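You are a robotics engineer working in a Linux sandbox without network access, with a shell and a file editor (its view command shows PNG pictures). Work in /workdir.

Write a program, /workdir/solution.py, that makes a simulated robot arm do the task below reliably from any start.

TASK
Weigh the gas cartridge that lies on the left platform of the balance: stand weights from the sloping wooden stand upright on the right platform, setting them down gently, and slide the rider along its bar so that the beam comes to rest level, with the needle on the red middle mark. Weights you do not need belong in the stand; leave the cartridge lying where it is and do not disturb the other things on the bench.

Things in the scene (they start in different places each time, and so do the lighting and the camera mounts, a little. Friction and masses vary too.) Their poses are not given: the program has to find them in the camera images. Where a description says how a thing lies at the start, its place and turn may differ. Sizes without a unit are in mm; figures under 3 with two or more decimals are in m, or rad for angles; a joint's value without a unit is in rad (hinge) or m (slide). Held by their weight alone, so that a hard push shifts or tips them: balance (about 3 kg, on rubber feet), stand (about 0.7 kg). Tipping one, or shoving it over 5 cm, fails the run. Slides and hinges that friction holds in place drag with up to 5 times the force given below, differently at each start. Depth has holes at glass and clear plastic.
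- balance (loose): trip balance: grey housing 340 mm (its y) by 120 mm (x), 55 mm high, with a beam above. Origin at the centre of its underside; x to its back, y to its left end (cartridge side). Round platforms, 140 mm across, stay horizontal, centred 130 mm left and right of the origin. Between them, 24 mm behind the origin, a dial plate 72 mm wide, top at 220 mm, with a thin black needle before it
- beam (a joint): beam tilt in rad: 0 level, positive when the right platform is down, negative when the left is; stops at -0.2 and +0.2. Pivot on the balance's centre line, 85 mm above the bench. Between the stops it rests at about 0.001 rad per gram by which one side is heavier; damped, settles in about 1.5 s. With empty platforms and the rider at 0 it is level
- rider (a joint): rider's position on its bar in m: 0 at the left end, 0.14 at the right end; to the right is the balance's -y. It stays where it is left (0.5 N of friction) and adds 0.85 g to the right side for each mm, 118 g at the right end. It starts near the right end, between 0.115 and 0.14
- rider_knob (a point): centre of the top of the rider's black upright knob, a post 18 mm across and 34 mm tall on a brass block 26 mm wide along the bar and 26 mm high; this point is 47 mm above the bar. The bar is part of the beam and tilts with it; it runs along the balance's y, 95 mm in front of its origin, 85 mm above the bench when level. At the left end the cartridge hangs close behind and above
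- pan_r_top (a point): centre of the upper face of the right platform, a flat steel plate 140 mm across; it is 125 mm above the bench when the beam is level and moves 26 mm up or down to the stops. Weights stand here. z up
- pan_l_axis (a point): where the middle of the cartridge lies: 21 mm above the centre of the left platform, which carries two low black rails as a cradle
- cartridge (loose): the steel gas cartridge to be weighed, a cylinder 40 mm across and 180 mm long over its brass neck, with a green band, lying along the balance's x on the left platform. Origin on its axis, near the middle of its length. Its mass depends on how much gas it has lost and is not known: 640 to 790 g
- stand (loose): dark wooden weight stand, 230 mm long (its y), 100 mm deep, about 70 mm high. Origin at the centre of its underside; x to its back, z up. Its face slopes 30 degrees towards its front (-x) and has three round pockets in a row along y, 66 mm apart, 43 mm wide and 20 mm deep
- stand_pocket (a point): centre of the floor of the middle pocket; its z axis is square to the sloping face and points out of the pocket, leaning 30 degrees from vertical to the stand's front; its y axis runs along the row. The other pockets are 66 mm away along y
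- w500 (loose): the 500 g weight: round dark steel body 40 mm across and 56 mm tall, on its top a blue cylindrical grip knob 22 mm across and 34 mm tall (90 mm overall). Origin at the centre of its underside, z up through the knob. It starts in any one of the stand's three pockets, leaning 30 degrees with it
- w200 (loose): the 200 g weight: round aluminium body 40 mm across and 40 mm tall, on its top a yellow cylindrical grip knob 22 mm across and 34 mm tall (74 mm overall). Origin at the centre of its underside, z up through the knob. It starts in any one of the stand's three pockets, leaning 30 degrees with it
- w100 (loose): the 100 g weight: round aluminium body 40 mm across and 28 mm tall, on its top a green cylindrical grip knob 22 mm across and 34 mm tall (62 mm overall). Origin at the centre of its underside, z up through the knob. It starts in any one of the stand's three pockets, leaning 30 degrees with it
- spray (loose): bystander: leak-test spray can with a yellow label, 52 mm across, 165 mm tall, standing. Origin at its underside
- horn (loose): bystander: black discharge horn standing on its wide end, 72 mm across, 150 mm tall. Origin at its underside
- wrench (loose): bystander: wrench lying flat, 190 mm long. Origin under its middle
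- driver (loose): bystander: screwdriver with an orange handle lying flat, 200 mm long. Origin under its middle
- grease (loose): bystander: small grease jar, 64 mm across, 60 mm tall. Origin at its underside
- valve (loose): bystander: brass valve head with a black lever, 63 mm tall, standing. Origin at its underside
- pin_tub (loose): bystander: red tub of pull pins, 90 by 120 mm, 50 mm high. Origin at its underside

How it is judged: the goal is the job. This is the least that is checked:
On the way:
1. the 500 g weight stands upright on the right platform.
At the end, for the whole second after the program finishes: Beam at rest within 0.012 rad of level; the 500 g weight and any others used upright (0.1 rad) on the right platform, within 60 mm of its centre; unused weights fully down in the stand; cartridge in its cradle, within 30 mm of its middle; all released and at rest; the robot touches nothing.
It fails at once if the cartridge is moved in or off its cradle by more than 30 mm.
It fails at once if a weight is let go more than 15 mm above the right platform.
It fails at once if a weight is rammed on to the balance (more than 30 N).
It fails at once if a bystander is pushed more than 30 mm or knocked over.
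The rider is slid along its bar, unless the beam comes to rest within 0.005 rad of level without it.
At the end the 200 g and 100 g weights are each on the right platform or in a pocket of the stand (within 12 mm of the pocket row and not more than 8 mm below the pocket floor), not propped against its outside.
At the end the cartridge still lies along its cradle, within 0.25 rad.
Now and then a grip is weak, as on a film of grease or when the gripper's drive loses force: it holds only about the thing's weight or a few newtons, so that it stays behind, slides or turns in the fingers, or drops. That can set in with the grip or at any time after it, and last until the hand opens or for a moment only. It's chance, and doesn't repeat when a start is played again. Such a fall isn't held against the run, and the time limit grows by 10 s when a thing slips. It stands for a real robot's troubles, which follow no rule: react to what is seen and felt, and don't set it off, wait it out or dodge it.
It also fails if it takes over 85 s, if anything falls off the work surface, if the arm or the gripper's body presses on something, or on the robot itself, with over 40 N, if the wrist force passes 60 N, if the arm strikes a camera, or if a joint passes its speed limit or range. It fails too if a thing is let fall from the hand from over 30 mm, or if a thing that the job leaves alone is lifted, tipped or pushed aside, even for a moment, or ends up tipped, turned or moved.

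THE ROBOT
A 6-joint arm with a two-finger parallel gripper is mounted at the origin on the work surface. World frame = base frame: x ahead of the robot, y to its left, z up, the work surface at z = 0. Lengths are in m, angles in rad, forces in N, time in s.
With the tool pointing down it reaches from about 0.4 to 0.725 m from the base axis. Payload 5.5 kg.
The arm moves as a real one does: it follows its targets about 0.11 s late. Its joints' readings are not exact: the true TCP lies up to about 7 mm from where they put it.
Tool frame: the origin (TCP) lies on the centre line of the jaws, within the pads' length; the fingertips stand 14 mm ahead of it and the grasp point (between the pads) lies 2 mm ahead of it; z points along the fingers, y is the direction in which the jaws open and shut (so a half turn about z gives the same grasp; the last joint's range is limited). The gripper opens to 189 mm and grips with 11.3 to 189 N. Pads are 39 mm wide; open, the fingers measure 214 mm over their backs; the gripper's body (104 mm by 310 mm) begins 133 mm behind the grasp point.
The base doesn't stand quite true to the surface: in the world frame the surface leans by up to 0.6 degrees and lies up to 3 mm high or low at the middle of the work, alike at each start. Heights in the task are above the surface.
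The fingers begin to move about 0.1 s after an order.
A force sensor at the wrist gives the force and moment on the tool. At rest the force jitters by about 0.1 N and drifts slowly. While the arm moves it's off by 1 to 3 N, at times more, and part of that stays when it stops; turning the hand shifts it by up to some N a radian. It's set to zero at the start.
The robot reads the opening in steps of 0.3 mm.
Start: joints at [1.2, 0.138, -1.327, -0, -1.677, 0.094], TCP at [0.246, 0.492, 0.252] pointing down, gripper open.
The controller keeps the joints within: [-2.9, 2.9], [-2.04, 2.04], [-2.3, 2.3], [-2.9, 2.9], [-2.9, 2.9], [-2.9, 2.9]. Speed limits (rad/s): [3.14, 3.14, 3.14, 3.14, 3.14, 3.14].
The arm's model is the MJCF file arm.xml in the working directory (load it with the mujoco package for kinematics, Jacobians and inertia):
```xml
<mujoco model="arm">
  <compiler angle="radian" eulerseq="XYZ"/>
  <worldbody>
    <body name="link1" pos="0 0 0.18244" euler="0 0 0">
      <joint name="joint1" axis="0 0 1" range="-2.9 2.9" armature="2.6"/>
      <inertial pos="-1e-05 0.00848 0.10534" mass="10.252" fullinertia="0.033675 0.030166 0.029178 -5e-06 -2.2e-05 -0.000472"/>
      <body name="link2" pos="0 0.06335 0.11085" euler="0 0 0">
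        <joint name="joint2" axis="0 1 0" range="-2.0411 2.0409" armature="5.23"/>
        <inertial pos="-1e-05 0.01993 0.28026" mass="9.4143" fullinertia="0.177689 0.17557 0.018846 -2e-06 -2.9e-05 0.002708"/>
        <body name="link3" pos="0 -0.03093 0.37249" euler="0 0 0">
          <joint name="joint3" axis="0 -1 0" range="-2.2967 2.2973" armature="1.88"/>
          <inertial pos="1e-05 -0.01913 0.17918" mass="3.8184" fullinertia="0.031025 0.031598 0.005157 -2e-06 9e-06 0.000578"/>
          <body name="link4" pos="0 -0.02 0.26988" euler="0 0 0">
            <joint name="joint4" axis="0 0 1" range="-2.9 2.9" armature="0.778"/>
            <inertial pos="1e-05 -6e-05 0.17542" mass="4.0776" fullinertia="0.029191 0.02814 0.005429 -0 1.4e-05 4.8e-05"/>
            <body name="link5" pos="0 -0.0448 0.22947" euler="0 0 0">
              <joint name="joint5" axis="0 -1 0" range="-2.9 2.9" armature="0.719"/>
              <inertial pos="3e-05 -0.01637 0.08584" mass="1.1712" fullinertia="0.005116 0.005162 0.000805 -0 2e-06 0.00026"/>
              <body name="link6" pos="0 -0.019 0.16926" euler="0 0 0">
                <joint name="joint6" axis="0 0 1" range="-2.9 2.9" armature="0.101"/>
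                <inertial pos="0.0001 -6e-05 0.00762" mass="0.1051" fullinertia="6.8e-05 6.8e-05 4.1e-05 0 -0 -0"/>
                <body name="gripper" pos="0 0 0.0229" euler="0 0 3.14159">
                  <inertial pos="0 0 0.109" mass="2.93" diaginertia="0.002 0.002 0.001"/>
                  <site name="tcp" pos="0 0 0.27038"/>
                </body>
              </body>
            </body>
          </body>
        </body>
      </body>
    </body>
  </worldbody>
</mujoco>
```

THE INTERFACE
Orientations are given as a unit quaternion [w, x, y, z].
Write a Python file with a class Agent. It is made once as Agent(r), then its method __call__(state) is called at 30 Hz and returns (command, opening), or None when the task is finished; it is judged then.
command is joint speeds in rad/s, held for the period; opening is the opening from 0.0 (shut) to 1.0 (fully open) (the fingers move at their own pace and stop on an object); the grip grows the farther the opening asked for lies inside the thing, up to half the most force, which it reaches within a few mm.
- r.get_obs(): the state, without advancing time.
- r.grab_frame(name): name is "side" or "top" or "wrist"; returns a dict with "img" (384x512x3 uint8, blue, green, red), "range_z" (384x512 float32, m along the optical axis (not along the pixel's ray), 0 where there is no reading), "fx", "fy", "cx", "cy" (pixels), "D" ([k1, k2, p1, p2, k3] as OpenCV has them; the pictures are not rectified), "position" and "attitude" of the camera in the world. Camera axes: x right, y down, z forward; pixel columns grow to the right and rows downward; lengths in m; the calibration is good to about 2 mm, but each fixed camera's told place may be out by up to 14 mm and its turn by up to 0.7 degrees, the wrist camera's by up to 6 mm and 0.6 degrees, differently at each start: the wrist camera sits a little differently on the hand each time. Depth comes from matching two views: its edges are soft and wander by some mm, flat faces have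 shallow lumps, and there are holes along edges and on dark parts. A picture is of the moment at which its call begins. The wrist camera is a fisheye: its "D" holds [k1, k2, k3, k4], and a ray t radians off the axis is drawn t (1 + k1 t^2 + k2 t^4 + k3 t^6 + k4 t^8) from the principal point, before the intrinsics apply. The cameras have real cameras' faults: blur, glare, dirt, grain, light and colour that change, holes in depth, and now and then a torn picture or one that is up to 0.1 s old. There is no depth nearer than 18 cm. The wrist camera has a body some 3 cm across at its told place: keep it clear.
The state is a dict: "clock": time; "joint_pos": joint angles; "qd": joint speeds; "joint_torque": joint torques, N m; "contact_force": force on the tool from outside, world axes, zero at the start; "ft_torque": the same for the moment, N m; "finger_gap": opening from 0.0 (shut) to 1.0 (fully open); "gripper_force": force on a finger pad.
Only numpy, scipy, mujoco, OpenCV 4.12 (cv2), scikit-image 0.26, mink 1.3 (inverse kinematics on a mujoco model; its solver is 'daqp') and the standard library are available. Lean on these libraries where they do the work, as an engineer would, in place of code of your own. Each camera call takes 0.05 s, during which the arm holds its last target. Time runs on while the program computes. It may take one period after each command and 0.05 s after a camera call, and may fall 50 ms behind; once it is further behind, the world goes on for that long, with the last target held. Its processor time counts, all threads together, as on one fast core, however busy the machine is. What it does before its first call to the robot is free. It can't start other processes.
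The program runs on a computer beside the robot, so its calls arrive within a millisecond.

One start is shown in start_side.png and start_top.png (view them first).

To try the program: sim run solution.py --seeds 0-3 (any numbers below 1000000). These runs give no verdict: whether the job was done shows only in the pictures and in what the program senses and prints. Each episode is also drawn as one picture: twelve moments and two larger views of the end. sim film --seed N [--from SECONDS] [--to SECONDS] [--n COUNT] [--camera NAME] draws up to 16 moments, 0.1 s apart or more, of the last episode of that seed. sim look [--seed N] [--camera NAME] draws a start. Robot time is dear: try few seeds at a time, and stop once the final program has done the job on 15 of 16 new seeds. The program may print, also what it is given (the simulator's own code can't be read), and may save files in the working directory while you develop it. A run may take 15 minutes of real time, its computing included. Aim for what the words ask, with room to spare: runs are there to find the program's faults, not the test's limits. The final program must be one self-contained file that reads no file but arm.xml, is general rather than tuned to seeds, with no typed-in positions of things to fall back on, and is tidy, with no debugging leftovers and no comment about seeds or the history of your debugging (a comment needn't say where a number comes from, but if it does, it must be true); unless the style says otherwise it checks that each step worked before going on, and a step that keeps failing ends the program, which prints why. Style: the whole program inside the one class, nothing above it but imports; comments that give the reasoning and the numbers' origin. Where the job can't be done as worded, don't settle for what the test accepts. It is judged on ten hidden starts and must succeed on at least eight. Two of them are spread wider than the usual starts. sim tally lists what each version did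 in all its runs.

View /workdir/start_side.png

View /workdir/start_top.png

```bash
cd /workdir; ls -la; sim --help; cat arm.xml | head -5; nproc; python -V
```

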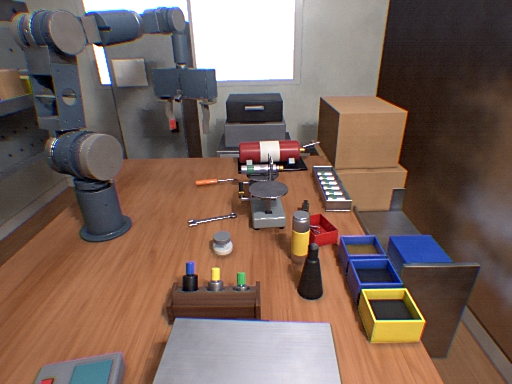

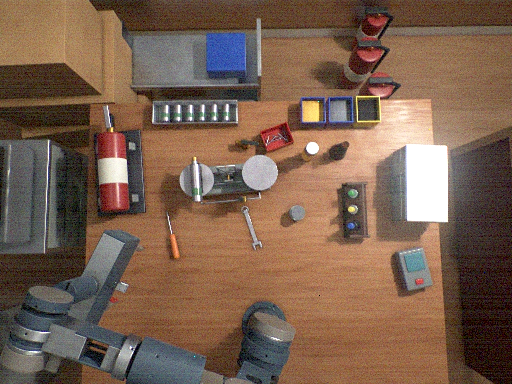

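```text
total 720
drwxr-xr-x  3 agent agent   4096 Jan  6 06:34 .
drwxr-xr-x 23 root  root    4096 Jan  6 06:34 ..
-rw-r--r--  1 agent agent   2090 Jan  1  1970 arm.xml
drwxr-xr-x  2 agent agent   4096 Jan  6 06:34 pics
-rw-r--r--  1 agent agent 287329 Jan  1  1970 start_side.png
-rw-r--r--  1 agent agent 427975 Jan  1  1970 start_top.png
usage: sim [-h] {run,look,film,tally} ...

positional arguments:
  {run,look,film,tally}

options:
  -h, --help            show this help message and exit
<mujoco model="arm">
  <compiler angle="radian" eulerseq="XYZ"/>
  <worldbody>
    <body name="link1" pos="0 0 0.18244" euler="0 0 0">
      <joint name="joint1" axis="0 0 1" range="-2.9 2.9" armature="2.6"/>
4
Python 3.13.15
```

```bash
cd /workdir; sim run --help; sim look --help; sim film --help; sim tally; ls pics; for s in 1 2 3 4 5 6; do sim look --seed $s --camera top; done; ls pics
```

```text
usage: sim run [-h] [--seeds SEEDS] [--film] program

positional arguments:
  program

options:
  -h, --help     show this help message and exit
  --seeds SEEDS
  --film
usage: sim look [-h] [--seed SEED] [--camera CAMERA]

options:
  -h, --help       show this help message and exit
  --seed SEED
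  --camera CAMERA
usage: sim film [-h] [--seed SEED] [--from START] [--to STOP] [--n N]
                [--camera CAMERA]

options:
  -h, --help       show this help message and exit
  --seed SEED
  --from START
  --to STOP
  --n N
  --camera CAMERA
no runs yet
picture: /workdir/pics/look_1.png
picture: /workdir/pics/look_2.png
picture: /workdir/pics/look_3.png
picture: /workdir/pics/look_4.png
picture: /workdir/pics/look_5.png
picture: /workdir/pics/look_6.png
look_1.png
look_2.png
look_3.png
look_4.png
look_5.png
look_6.png
```

```bash
cd /workdir; python -c "
import cv2,numpy as np
I=[cv2.imread(f'pics/look_{i}.png') for i in range(1,7)]
print(I[0].shape)
cv2.imwrite('m.png',np.vstack([np.hstack(I[:3]),np.hstack(I[3:])]))"
```

View /workdir/m.png

```text
(384, 512, 3)
```

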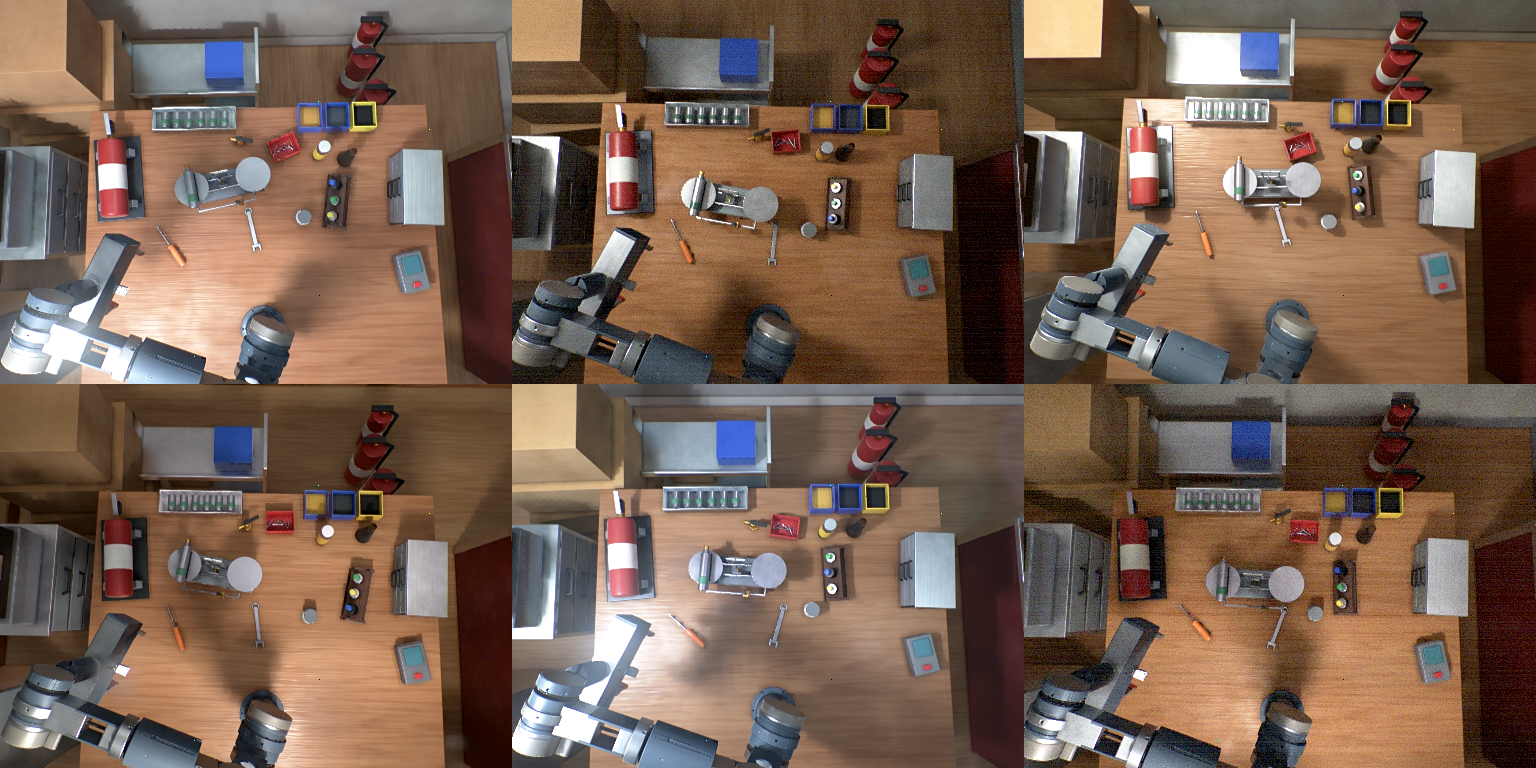

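```bash
cd /workdir; mkdir -p dev; cat > dev/probe0.py <<'E'
import pickle, numpy as np
class Agent:
    def __init__(s,r):
        s.r=r
    def __call__(s,st):
        d={n:s.r.grab_frame(n) for n in('top','side','wrist')}
        d['st']=st
        pickle.dump(d,open('/workdir/dev/p0.pkl','wb'))
        print(st)
        for n in('top','side','wrist'): print(n,{k:v for k,v in d[n].items() if k not in('img','range_z')})
        return None
E
sim run dev/probe0.py --seeds 1; sim look --seed 1 --camera wrist; ls pics
```

```text
seed 1: ran (1.45 s)
  peaks (forces smoothed over 0.04 s; joint_speed as a share of its limit): {'wrist_N': 0.11, 'joint_speed': 0.0}
  printed:
    {'clock': 0.0, 'joint_pos': array([ 1.19960489e+00,  1.37986229e-01, -1.32780573e+00,  1.05141254e-04,
           -1.67669106e+00,  9.36055089e-02]), 'qd': array([-0.00067694,  0.00051525, -0.00265621, -0.00021472,  0.00310393,
            0.00247251]), 'joint_torque': array([-2.82524206e-01, -7.07126320e+01,  4.96847562e+01, -3.43391295e+00,
           -8.10357126e-02,  3.44217581e-02]), 'contact_force': array([0., 0., 0.]), 'ft_torque': array([0.00462216, 0.00308126, 0.00174168]), 'gripper_force': 0.0, 'finger_gap': 1.00074246924056}
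    top {'fx': 364.15999999999997, 'fy': 364.15999999999997, 'cx': 255.5, 'cy': 191.5, 'D': array([-0.,  0.,  0.,  0.,  0.]), 'position': array([0.38484552, 0.02631834, 1.56298929]), 'attitude': array([ 0.04281121, -0.69874353,  0.71322581, -0.03512303])}
    side {'fx': 313.136, 'fy': 312.77600000000007, 'cx': 255.148, 'cy': 190.724, 'D': array([-0.05472,  0.0615 ,  0.0004 ,  0.00075, -0.02051]), 'position': array([ 0.60287153, -0.99110004,  0.62976379]), 'attitude': array([-0.51918053,  0.85440812,  0.00248084, -0.02078914])}
    wrist {'fx': 335.44000000000005, 'fy': 335.20000000000005, 'cx': 255.5, 'cy': 191.5, 'D': array([-0.012,  0.   ,  0.   ,  0.   ]), 'position': array([0.26928958, 0.58361151, 0.48163881]), 'attitude': array([ 0.12442057,  0.96529372, -0.22770334, -0.0296436 ])}
1 run
picture: /workdir/pics/look_7.png
look_1.png
look_2.png
look_3.png
look_4.png
look_5.png
look_6.png
look_7.png
```

```bash
cd /workdir; cat > dev/u.py <<'E'
import pickle,numpy as np,cv2,mujoco
from scipy.spatial.transform import Rotation as Rot
np.set_printoptions(precision=4,suppress=True,linewidth=160)
m=mujoco.MjModel.from_xml_path('/workdir/arm.xml');dd=mujoco.MjData(m)
def fk(q):
    dd.qpos[:]=q;mujoco.mj_kinematics(m,dd);return dd.site_xpos[0].copy(),dd.site_xmat[0].reshape(3,3).copy()
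def Rq(q): return Rot.from_quat(q,scalar_first=True).as_matrix()
def cloud(f):
    K=np.array([[f['fx'],0,f['cx']],[0,f['fy'],f['cy']],[0,0,1]])
    uv=np.stack(np.meshgrid(np.arange(512.),np.arange(384.)),-1).reshape(-1,1,2)
    n=(cv2.fisheye.undistortPoints if len(f['D'])==4 else cv2.undistortPoints)(uv,K,f['D']).reshape(384,512,2)
    P=np.dstack([n,np.ones((384,512))])*f['range_z'][...,None]
    P=P@Rq(f['attitude']).T+f['position'];P[f['range_z']==0]=np.nan
    return P
def hz(P,lo=-.02,hi=.23):
    z=P[...,2];c=cv2.applyColorMap(np.uint8(np.clip((np.nan_to_num(z)-lo)/(hi-lo),0,1)*255),cv2.COLORMAP_TURBO);c[np.isnan(z)]=0;return c
E
cd dev; python -c "
from u import *
d=pickle.load(open('p0.pkl','rb'))
p,R=fk(d['st']['joint_pos']);print(p,R)
w=d['wrist'];print(R.T@(w['position']-p),R.T@Rq(w['attitude']))
cv2.imwrite('../m.png',np.vstack([np.hstack([d[n]['img'] for n in('top','side','wrist')]),np.hstack([hz(cloud(d[n])) for n in('top','side','wrist')])]))
"
```

View /workdir/m.png

```text
[0.2464 0.4915 0.252 ] [[ 0.4482  0.8939 -0.0004]
 [ 0.8939 -0.4482 -0.0008]
 [-0.0009 -0.     -1.    ]]
[ 0.0924 -0.0208 -0.2297] [[ 0.0014 -0.9675 -0.2528]
 [ 1.      0.0015 -0.0002]
 [ 0.0005 -0.2528  0.9675]]
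```

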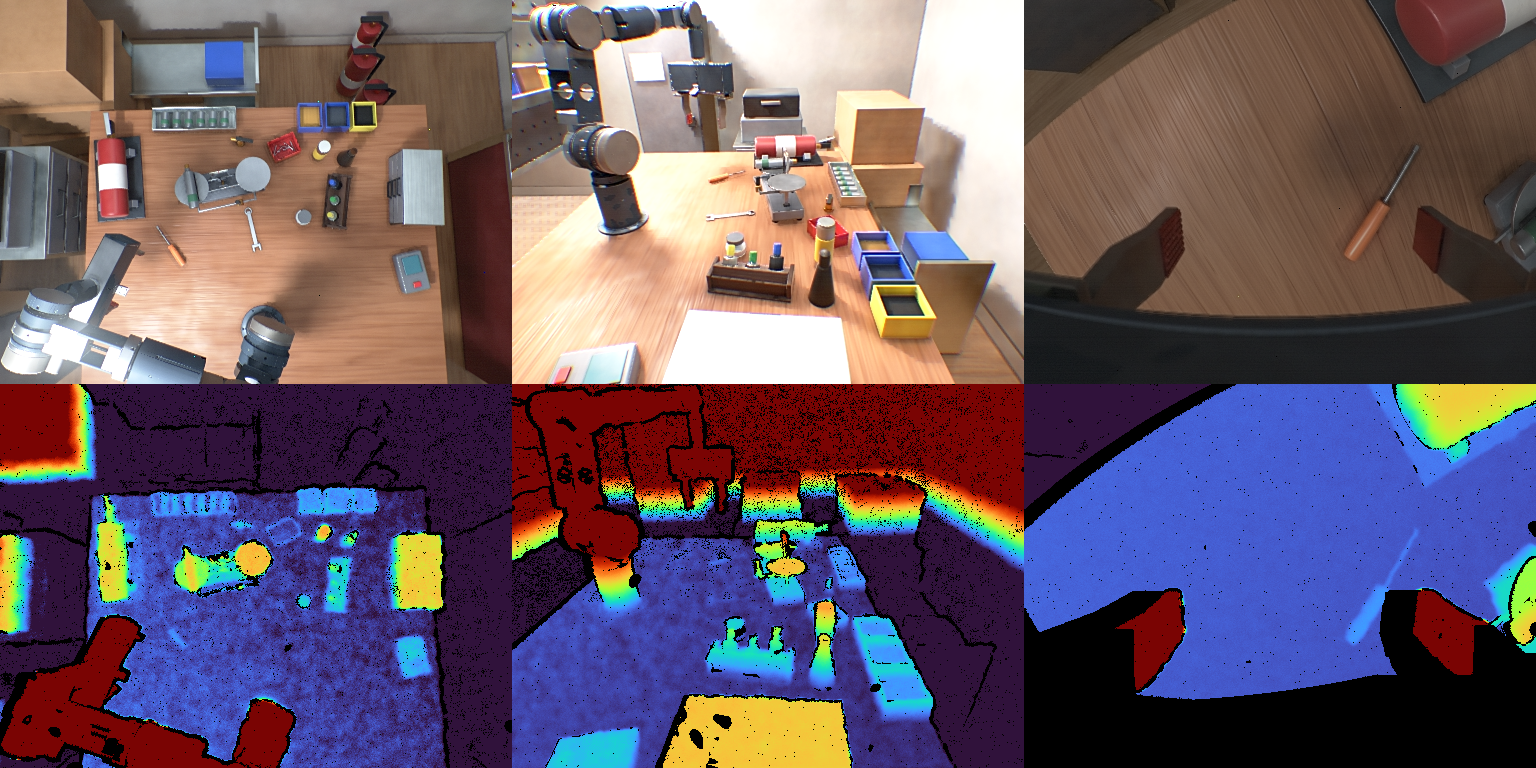

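```bash
cd /workdir/dev; cat > t.py <<'E'
from u import *
d=pickle.load(open('p0.pkl','rb'))
P=cloud(d['top'])
for n,(u,v) in dict(pr=(253,175),pl=(183,187),cart=(191,185),blue=(334,183),green=(334,200),yel=(331,216),spray=(324,147),horn=(352,150),grease=(303,217),rider=(252,203),box=(420,190),tab=(300,260),tab2=(200,280),tab3=(300,140)).items(): print(n,np.nanmedian(P[v-1:v+2,u-1:u+2].reshape(-1,3),0))
im=np.hstack([cv2.resize(x[110:260,150:380],None,fx=3.5,fy=3.5,interpolation=cv2.INTER_CUBIC) for x in (d['top']['img'],hz(P))])
cv2.imwrite('../m.png',im)
E
python t.py
```

View /workdir/m.png

```text
pr [0.6073 0.0487 0.1461]
pl [0.5721 0.3351 0.0964]
cart [0.5738 0.2941 0.1374]
blue [ 0.5756 -0.279   0.0863]
green [ 0.509  -0.2834  0.0644]
yel [ 0.4429 -0.264   0.0748]
spray [ 0.7116 -0.233   0.1537]
horn [ 0.7154 -0.3637  0.0732]
grease [ 0.442  -0.1533  0.0524]
rider [0.5081 0.0575 0.0086]
box [ 0.5356 -0.6053  0.1326]
tab [ 0.2621 -0.1418 -0.0078]
tab2 [0.1893 0.2816 0.0076]
tab3 [ 0.7817 -0.1586 -0.0034]
```

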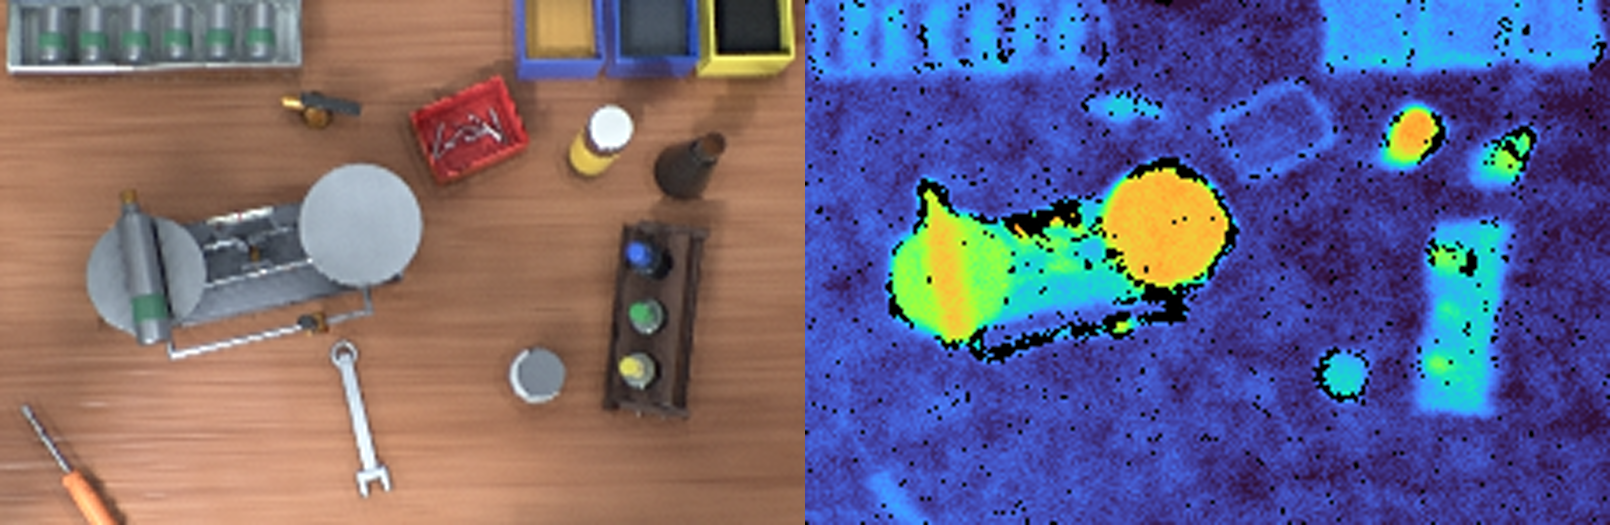

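```bash
cd /workdir/dev; cat > probe1.py <<'E'
import pickle, numpy as np, mujoco, mink, time
from scipy.spatial.transform import Rotation as Rot
class Agent:
    def __init__(s,r):
        s.r=r; s.m=mujoco.MjModel.from_xml_path('arm.xml'); s.c=mink.Configuration(s.m)
        s.t=mink.FrameTask('tcp','site',1,1); s.g=s.run(); s.open=1.; s.log=[]; s.F={}
    def ik(s,p,R,q):
        s.c.update(q); s.t.set_target(mink.SE3.from_rotation_and_translation(mink.SO3.from_matrix(R),np.array(p,float)))
        for i in range(60):
            v=mink.solve_ik(s.c,[s.t],1.,'daqp',damping=1e-4); v*=min(1,.4/max(abs(v).max(),1e-9)); s.c.integrate_inplace(v,1.)
            if abs(v).max()<1e-5:break
        print('ik',i,np.round(s.c.q,2),np.round(np.linalg.norm(s.t.compute_error(s.c)),4))
        return s.c.q.copy()
    def __call__(s,st):
        s.st=st; s.log.append((st,getattr(s,'q',st['joint_pos']).copy()))
        return next(s.g,None)
    def go(s,p,R):
        q1=s.ik(p,R,s.q);q0=s.q.copy();n=int(30*max(.8,abs(q1-q0).max()*1.2))
        for i in range(1,n+1):
            u=i/n;q=q0+(q1-q0)*u**3*(10-15*u+6*u*u);v=(q-s.q)*30;s.q=q;yield v,s.open
        for i in range(15): yield np.zeros(6),s.open
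    def snap(s,n):
        s.F[n]=[s.r.grab_frame('wrist') for i in range(2)]+[s.st]
    def run(s):
        s.q=s.st['joint_pos'].copy()
        def R(yaw,tx=0,ty=0): return (Rot.from_euler('z',.17)*Rot.from_euler('xy',[tx,ty])*Rot.from_euler('z',yaw)*Rot.from_euler('x',np.pi)).as_matrix()
        B=lambda x,y,z: np.array([.585,.175,0])+Rot.from_euler('z',.17).apply([x,y,z])
        s.snap('start')
        yield from s.go(B(-.03,0,.28),R(0)); s.snap('over0')
        yield from s.go(B(-.05,0,.28),R(0,0,-.7)); s.snap('tilt0')
        yield from s.go(B(-.095,0.03,.25),R(-np.pi/2)); s.snap('over90')
        s.open=.2
        yield from s.go(B(-.095,0.06,.20),R(-np.pi/2)); s.snap('low90')
        yield from s.go(B(-.095,0.03,.22),R(-np.pi/2,0,-.3)); s.snap('tilt90')
        s.open=1
        yield from s.go([.51,-.25,.25],R(-np.pi/2-.17)); s.snap('stand')
        s.open=.25
        yield from s.go([.51,-.22,.17],R(-np.pi/2-.17,-.26)); s.snap('stand2')
        s.F['side']=s.r.grab_frame('side')
        s.open=0
        yield from s.go([.51,-.2,.25],R(-np.pi/2-.17,-.52)); s.snap('stand3')
        pickle.dump((s.F,s.log),open('/workdir/dev/p1.pkl','wb'))
E
cd ..; sim run dev/probe1.py --seeds 1; cd dev; cat > t.py <<'E'
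from u import *
F,log=pickle.load(open('p1.pkl','rb'))
N=[n for n in F if n not in('side','start')]
for n in N:
    w=F[n][0];p,R=fk(F[n][2]['joint_pos']);print(n,R.T@(w['position']-p),Rot.from_matrix(R.T@Rq(w['attitude'])).as_rotvec(),F[n][2]['contact_force'],F[n][2]['finger_gap'])
I=[F[n][0]['img'] for n in N]+[F['side']['img']]
cv2.imwrite('../m.png',np.vstack([np.hstack(I[i:i+3]) for i in(0,3,6)]))
I=[hz(cloud(F[n][0])) for n in N]+[F['side']['img']]
cv2.imwrite('../m2.png',np.vstack([np.hstack(I[i:i+3]) for i in(0,3,6)]))
E
python t.py
```

View /workdir/m.png

View /workdir/m2.png

```text
seed 1: ran (14.32 s)
  peaks (forces smoothed over 0.04 s; joint_speed as a share of its limit): {'wrist_N': 8.21, 'joint_speed': 0.5}
  printed:
    ik 4 [ 0.39  0.24 -1.16 -0.   -1.75  0.22] 0.0
    ik 5 [ 0.63 -0.68 -2.19 -0.34 -1.01  0.55] 0.0
    ik 6 [ 0.47  0.06 -1.42 -0.   -1.67  1.87] 0.0
    ik 3 [ 0.52  0.07 -1.5  -0.   -1.57  1.92] 0.0
    ik 3 [ 0.57 -0.31 -1.87 -0.12 -1.31  1.99] 0.0
    ik 5 [-0.37  0.19 -1.28 -0.   -1.68  1.21] 0.0
    ik 4 [-0.11  0.   -1.7  -0.25 -1.37  1.5 ] 0.0
    ik 3 [ 0.15 -0.08 -1.74 -0.52 -1.48  1.77] 0.0
seed 1 drawn, picture: /workdir/pics/film_2_1.png
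1 run
over0 [ 0.0924 -0.0208 -0.2297] [-0.2003 -0.2009  1.56  ] [-3.0345 -0.3194  0.0203] 1.00074246924056
tilt0 [ 0.0924 -0.0208 -0.2297] [-0.2003 -0.2009  1.56  ] [-4.3548 -0.6752 -1.4038] 1.00074246924056
over90 [ 0.0924 -0.0208 -0.2297] [-0.2003 -0.2009  1.56  ] [-5.18    4.1002  0.2622] 1.00074246924056
low90 [ 0.0924 -0.0208 -0.2297] [-0.2003 -0.2009  1.56  ] [-5.0423  3.9467  0.1504] 0.200148493848112
tilt90 [ 0.0924 -0.0208 -0.2297] [-0.2003 -0.2009  1.56  ] [-6.1761  3.8066 -0.8302] 0.200148493848112
stand [ 0.0924 -0.0208 -0.2297] [-0.2003 -0.2009  1.56  ] [-5.2254  4.5056 -0.1744] 1.00074246924056
stand2 [ 0.0924 -0.0208 -0.2297] [-0.2004 -0.2009  1.56  ] [-4.9517  4.9799 -0.6743] 0.2506364022061943
stand3 [ 0.0924 -0.0208 -0.2297] [-0.2003 -0.2009  1.56  ] [-5.4317  5.6603 -1.1043] 0.0018031395842172254
```

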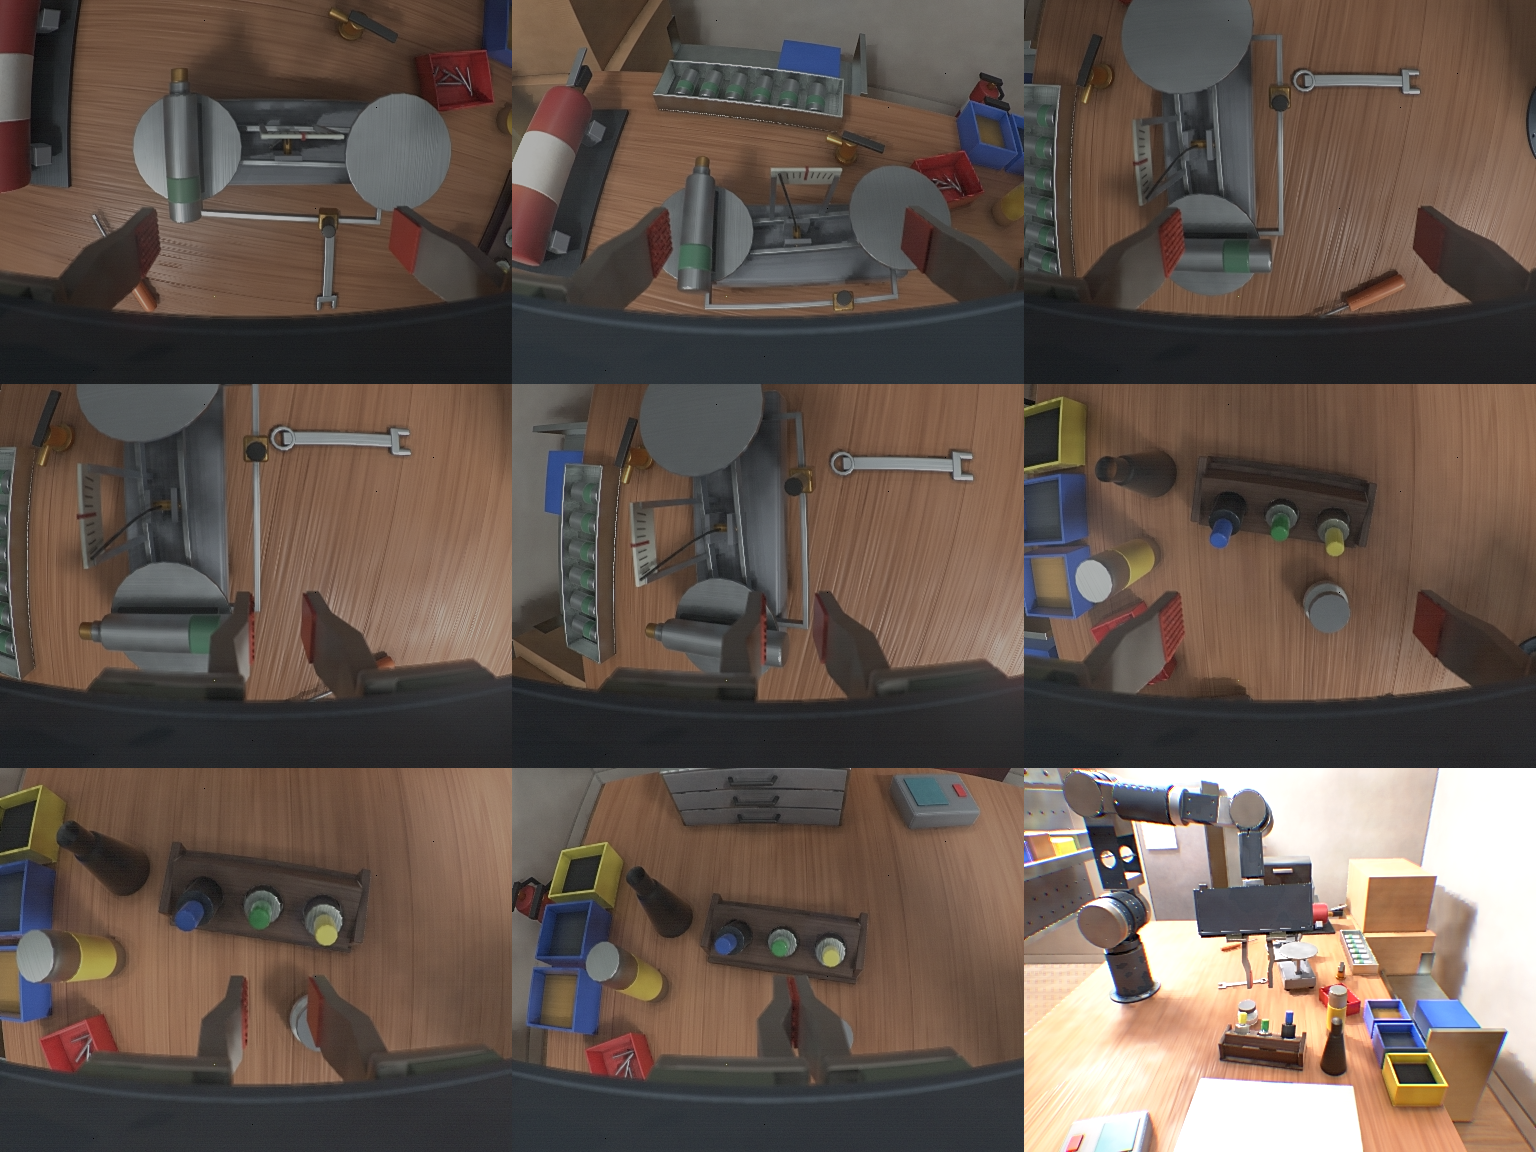

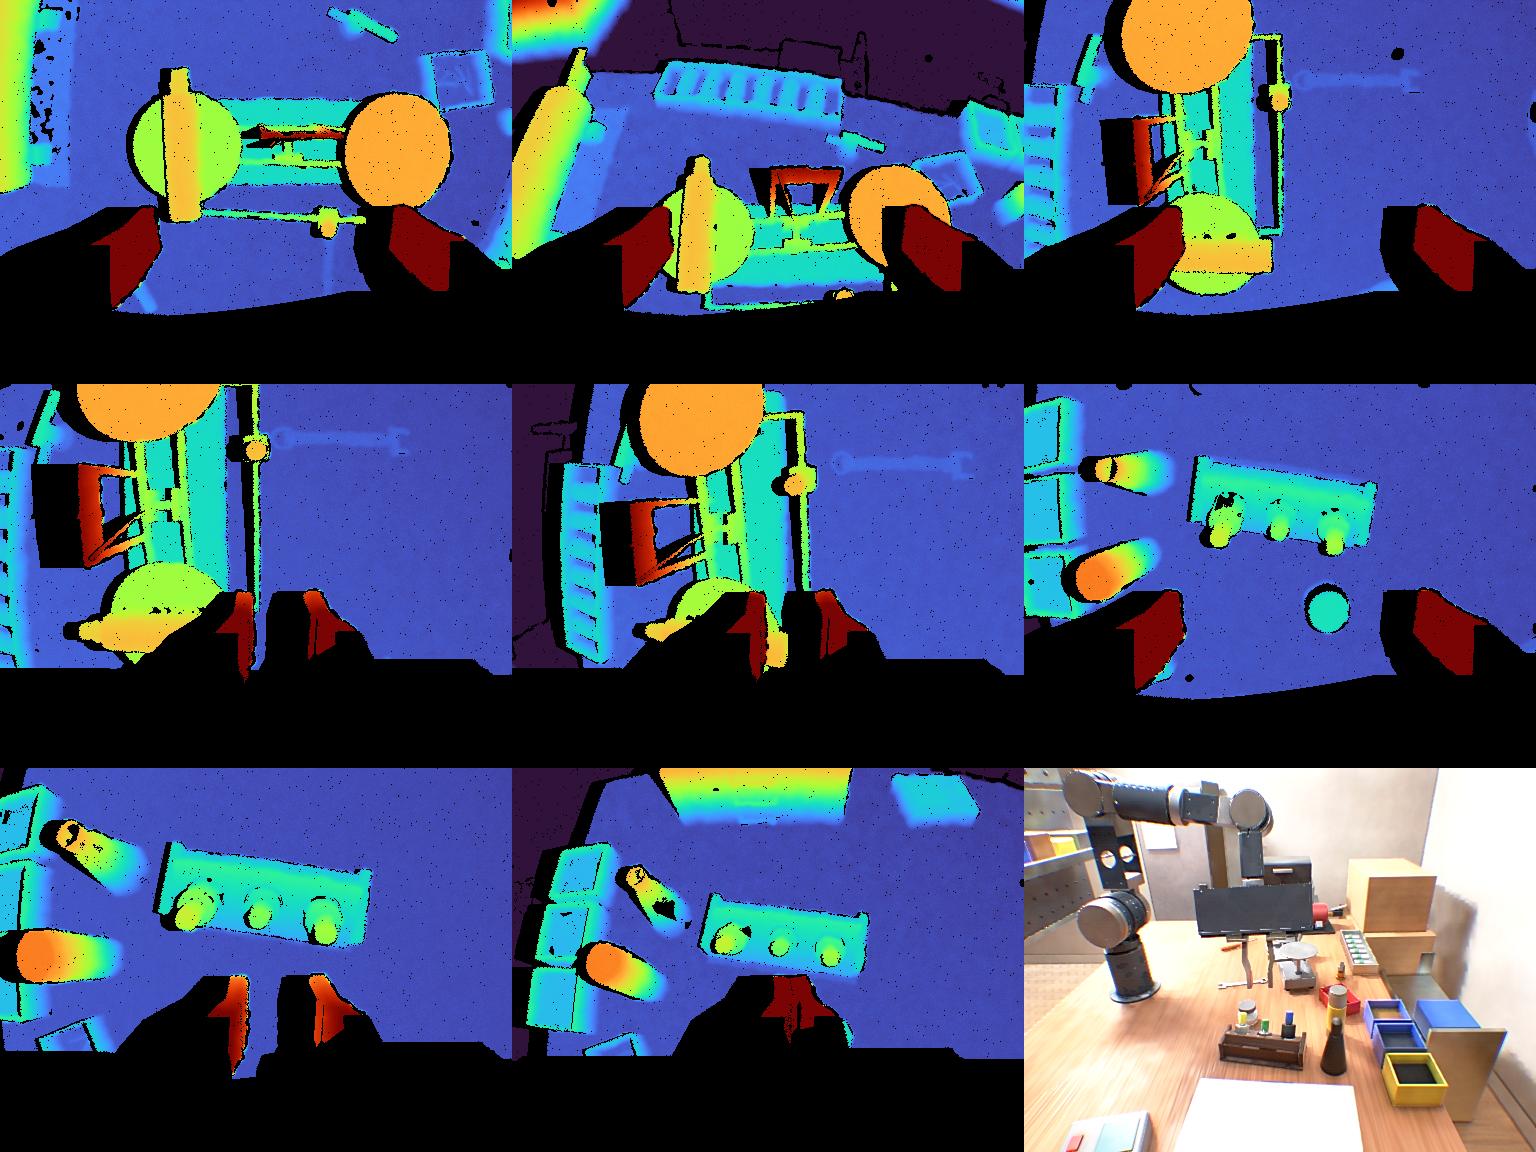

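```bash
cd /workdir/dev; cat > t.py <<'E'
from u import *
from scipy.optimize import least_squares
F,log=pickle.load(open('p1.pkl','rb'))
def plane(Q,tol=.004):
    k=np.ones(len(Q),bool)
    for t in(.02,.008,tol,tol):
        A=np.c_[Q[:,:2]-[.55,0],np.ones(len(Q))];c=np.linalg.lstsq(A[k],Q[k,2],rcond=None)[0];r=Q[:,2]-A@c;k=abs(r)<t
    return c,r[k].std()
for n in F:
  if n=='side':continue
  for f in F[n][:2]:
    P=cloud(f).reshape(-1,3);P=P[np.isfinite(P[:,0])]
    c,s=plane(P[abs(P[:,2])<.015])
    h=P[:,2]-np.c_[P[:,:2]-[.55,0],np.ones(len(P))]@c
    o=[n,c,round(s,5)]
    for cx,lo,hi in(((.607,.049),.14,.16),((.565,.303),.09,.105)):
        k=(np.hypot(*(P[:,:2]-cx).T)<.09)&(h>lo)&(h<hi)
        if k.sum()>500:
            hm=np.median(h[k]);k&=abs(h-hm)<.003
            o+=[round(hm,4),round(h[k].std(),4),np.array(cv2.minEnclosingCircle(np.float32(P[k,:2]*1000))[0]).round(1),round(cv2.minEnclosingCircle(np.float32(P[k,:2]*1000))[1],1)]
    print(*o)
# servo
q=np.array([l[0]['joint_pos'] for l in log]);qc=np.array([l[1] for l in log]);t=np.array([l[0]['clock'] for l in log]);Fz=np.array([l[0]['contact_force'] for l in log])
for i in range(0,125,3):print(round(t[i],3),(qc-q)[i]*1000,Fz[i])
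print([round(l[0]['finger_gap'],2) for l in log[160:220]])
cv2.imwrite('../m.png',np.vstack([np.hstack([cv2.resize(F[n][0]['img'][y:y+130,x:x+130],None,fx=4,fy=4,interpolation=cv2.INTER_CUBIC) for n,x,y in row]) for row in ((('low90',50,65),('tilt90',100,90),('tilt0',230,140)),(('low90',200,190),('stand2',150,80),('stand3',215,190)))]))
# fingers
im=np.full((600,1500,3),255,np.uint8)
for j,n in enumerate(('stand','stand2','stand3')):
    f=F[n][0];p,R=fk(F[n][2]['joint_pos']);P=(cloud(f)-p)@R;k=P[...,2]<.025
    for x,col in zip(P[k],f['img'][k]):
        cv2.circle(im,(int(750+x[1]*5000),int(100+j*0+x[0]*3000)) ,1,col.tolist(),-1)
        cv2.circle(im,(int(750+x[1]*5000),int(480+x[2]*5000)) ,1,col.tolist(),-1)
for y in np.arange(-.12,.121,.02):cv2.line(im,(int(750+y*5000),0),(int(750+y*5000),600),(200,150,0))
cv2.line(im,(0,100),(1500,100),(200,150,0));cv2.line(im,(0,480),(1500,480),(200,150,0))
cv2.imwrite('../m2.png',im)
E
python t.py
```

View /workdir/m.png

View /workdir/m2.png

```text
start [-0.0048  0.0103 -0.0012] 0.00101 0.0998 0.0011 [537.3 315.3] 47.5
start [-0.0047  0.0103 -0.0011] 0.00101 0.0998 0.0011 [551.8 287.1] 64.4
over0 [0.0009 0.0077 0.0017] 0.00116 0.1513 0.0008 [624.6  51. ] 84.6 0.0997 0.0009 [565.2 284.2] 80.8
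over0 [0.0009 0.0077 0.0018] 0.00116 0.1512 0.0008 [628.4  49.8] 86.5 0.0997 0.0009 [565.6 284.2] 84.4
tilt0 [0.0005 0.0068 0.0017] 0.00136 0.1513 0.0009 [625.4  49.3] 85.0 0.0997 0.001 [572.8 286.2] 77.6
tilt0 [0.0005 0.007  0.0017] 0.00137 0.1514 0.0009 [625.2  50.3] 84.9 0.0996 0.0011 [570.7 285.8] 75.9
over90 [0.0072 0.0105 0.0017] 0.00107 0.1513 0.0008 [626.1  55.8] 77.7 0.0997 0.0009 [573.5 289.5] 74.6
over90 [0.0071 0.0105 0.0016] 0.00107 0.1514 0.0008 [626.3  57. ] 77.4 0.0997 0.001 [574.7 288.5] 73.5
low90 [0.007  0.0109 0.0015] 0.00099 0.1513 0.0008 [629.7  65.4] 68.4 0.0997 0.0009 [586.4 284.2] 69.6
low90 [0.007  0.0109 0.0016] 0.00099 0.1513 0.0008 [629.6  64.9] 68.2 0.0997 0.0009 [585.3 285.5] 69.5
tilt90 [0.0067 0.0104 0.0035] 0.00109 0.1514 0.0008 [626.8  56.5] 77.2 0.0996 0.0009 [582.7 281.7] 69.4
tilt90 [0.0068 0.0104 0.0035] 0.0011 0.1514 0.0008 [626.9  56.4] 76.5 0.0996 0.0009 [581.5 277.7] 70.5
stand [0.0072 0.0018 0.0028] 0.00104
stand [0.0073 0.0018 0.0028] 0.00104
stand2 [0.0071 0.0043 0.0032] 0.00092
stand2 [0.0071 0.0044 0.0032] 0.00092
stand3 [0.0057 0.0067 0.0026] 0.0011
stand3 [0.0058 0.0065 0.0026] 0.0011
0.0 [0. 0. 0. 0. 0. 0.] [0. 0. 0.]
0.2 [-7.6572  0.9229  1.5814 -0.0281 -0.6568  1.1434] [-0.8366  0.3394 -0.1073]
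0.3 [-40.8027   6.1409  10.3732  -0.1086  -4.4013   7.3672] [-5.963   2.5818 -2.3216]
0.4 [-87.559   14.2929  20.4622  -0.136   -9.8024  13.9381] [-6.9072  3.5908  1.4691]
0.5 [-130.3412   19.876    29.2933   -0.1483  -13.6534   20.2124] [-5.9193  7.7565  0.9254]
0.6 [-154.9856   22.7704   34.4642   -0.1157  -16.1631   23.8667] [-2.027   5.9842 -0.1435]
0.7 [-154.4099   22.5971   34.5386   -0.0741  -16.3913   23.8654] [ 2.715   1.8679 -2.674 ]
0.8 [-128.6793   19.5661   29.5301   -0.0328  -14.1652   20.1985] [ 2.626  -3.892   0.5918]
0.9 [-85.058   14.5515  20.863   -0.0079 -10.1968  13.8778] [ 2.353  -5.8729  0.2049]
1.0 [-37.7736   9.1416  11.315    0.0031  -5.8906   6.9962] [ 0.7766 -8.3492  1.7014]
1.1 [-7.7753  5.7034  5.1024 -0.0525 -3.1729  2.5759] [-2.2803 -4.6874  0.0889]
1.2 [-1.1873  4.5223  3.0786 -0.0845 -2.1537  1.2519] [-2.8062 -1.0826  0.0283]
1.3 [-0.9445  3.2447  1.8059 -0.1078 -1.3146  0.692 ] [-3.0793 -0.416   0.2916]
1.4 [-0.9108  2.1293  0.9786 -0.0981 -0.8034  0.4274] [-2.9888 -0.2795  0.1801]
1.5 [-0.944   1.3889  0.4364 -0.1179 -0.4968  0.2754] [-3.0583 -0.5108  0.0331]
1.7 [-0.6951  0.5299 -0.292  -0.1621 -0.0518  0.1886] [-3.0858 -0.4828  0.0979]
1.8 [  2.0343  -9.0673 -11.0836  -3.7593   7.702    3.1433] [-3.17   -0.2902  0.4733]
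1.9 [ 10.8446 -35.6356 -43.3994 -14.1602  29.8522  11.4042] [-1.3724 -0.3182  1.0708]
2.0 [ 20.7457 -67.7195 -79.7214 -25.5604  54.7773  22.8439] [-1.4586 -0.0777 -0.5502]
2.1 [  29.6237  -99.8993 -116.3738  -37.7837   80.8305   34.493 ] [-1.7917  0.2746 -0.1398]
2.2 [  36.3444 -125.0419 -145.6843  -47.4043  101.527    43.723 ] [-1.6262  0.9759 -0.6629]
2.3 [  39.9114 -138.5423 -162.1478  -52.7529  113.0781   48.8756] [-2.3902  0.3935  0.8832]
2.4 [  39.887  -138.1868 -162.835   -52.8594  113.5229   49.0512] [-4.1026 -1.1313  1.648 ]
2.5 [  36.214  -124.0863 -147.5239  -47.8211  102.7551   44.252 ] [-4.6662 -0.3061 -0.0472]
2.6 [  29.5323  -98.5376 -118.8     -38.4646   82.545    35.2139] [-6.0963 -0.4227 -0.8503]
2.7 [ 20.96   -66.1538 -81.9214 -26.4716  56.5687  23.6433] [-5.7221 -1.7162 -1.4543]
2.8 [ 12.4002 -33.7793 -44.9408 -14.3837  30.4393  11.9532] [-5.8522 -0.8849 -1.9142]
2.9 [  6.1343 -10.6163 -18.0632  -5.4341  11.3081   3.4844] [-5.3938 -0.6343 -2.1065]
3.0 [ 3.3575 -2.8647 -7.358  -1.784   3.8334  0.6659] [-5.0191 -0.8641 -1.8592]
3.1 [ 2.0739 -1.3243 -3.9697 -0.7644  1.8274  0.1019] [-4.5609 -0.6736 -1.665 ]
3.2 [ 1.2222 -0.7009 -2.4019 -0.3847  1.0427  0.0113] [-4.0364 -0.5566 -1.8966]
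3.3 [ 0.6461 -0.2513 -1.5084 -0.1659  0.6101  0.0009] [-4.471  -0.7639 -1.6345]
3.4 [ 0.271   0.0521 -0.978  -0.0664  0.3688  0.0028] [-4.3548 -0.6752 -1.4038]
3.6 [-0.3382  2.0728  1.2492  0.8263 -1.3594  3.0372] [-4.2423 -0.6211 -1.6765]
3.7 [ -2.6712  12.4733  12.5474   5.8634 -11.038   16.8215] [-4.3819 -0.937   0.6014]
3.8 [ -7.6766  26.7737  32.077   16.7887 -24.3944  40.771 ] [-4.2116 -1.427  -2.5847]
3.9 [-12.2162  43.0996  49.4725  24.9824 -38.8401  70.1814] [-5.7025 -0.3856 -2.2593]
4.0 [-16.1045  59.7281  66.9883  32.7808 -53.723   99.9799] [-5.5952 -0.2511 -2.615 ]
4.1 [-19.3461  74.2466  82.3104  39.6148 -66.7287 126.0366] [-5.8619 -0.2416 -1.8301]
4.2 [-21.6424  84.8987  93.5075  44.6362 -76.3152 145.3123] [-5.8475 -0.6768 -1.3884]
4.3 [-22.8618  90.5148  99.4637  47.3566 -81.4751 155.6267] [-4.3951  0.5538 -1.4983]
4.4 [-22.8449  90.5589  99.5586  47.4417 -81.6024 156.0261] [-6.176   1.8073  0.8465]
[1.0, 1.0, 0.98, 0.95, 0.9, 0.85, 0.8, 0.75, 0.7, 0.65, 0.59, 0.54, 0.49, 0.43, 0.38, 0.33, 0.27, 0.24, 0.22, 0.21, 0.2, 0.2, 0.2, 0.2, 0.2, 0.2, 0.2, 0.2, 0.2, 0.2, 0.2, 0.2, 0.2, 0.2, 0.2, 0.2, 0.2, 0.2, 0.2, 0.2, 0.2, 0.2, 0.2, 0.2, 0.2, 0.2, 0.2, 0.2, 0.2, 0.2, 0.2, 0.2, 0.2, 0.2, 0.2, 0.2, 0.2, 0.2, 0.2, 0.2]
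```

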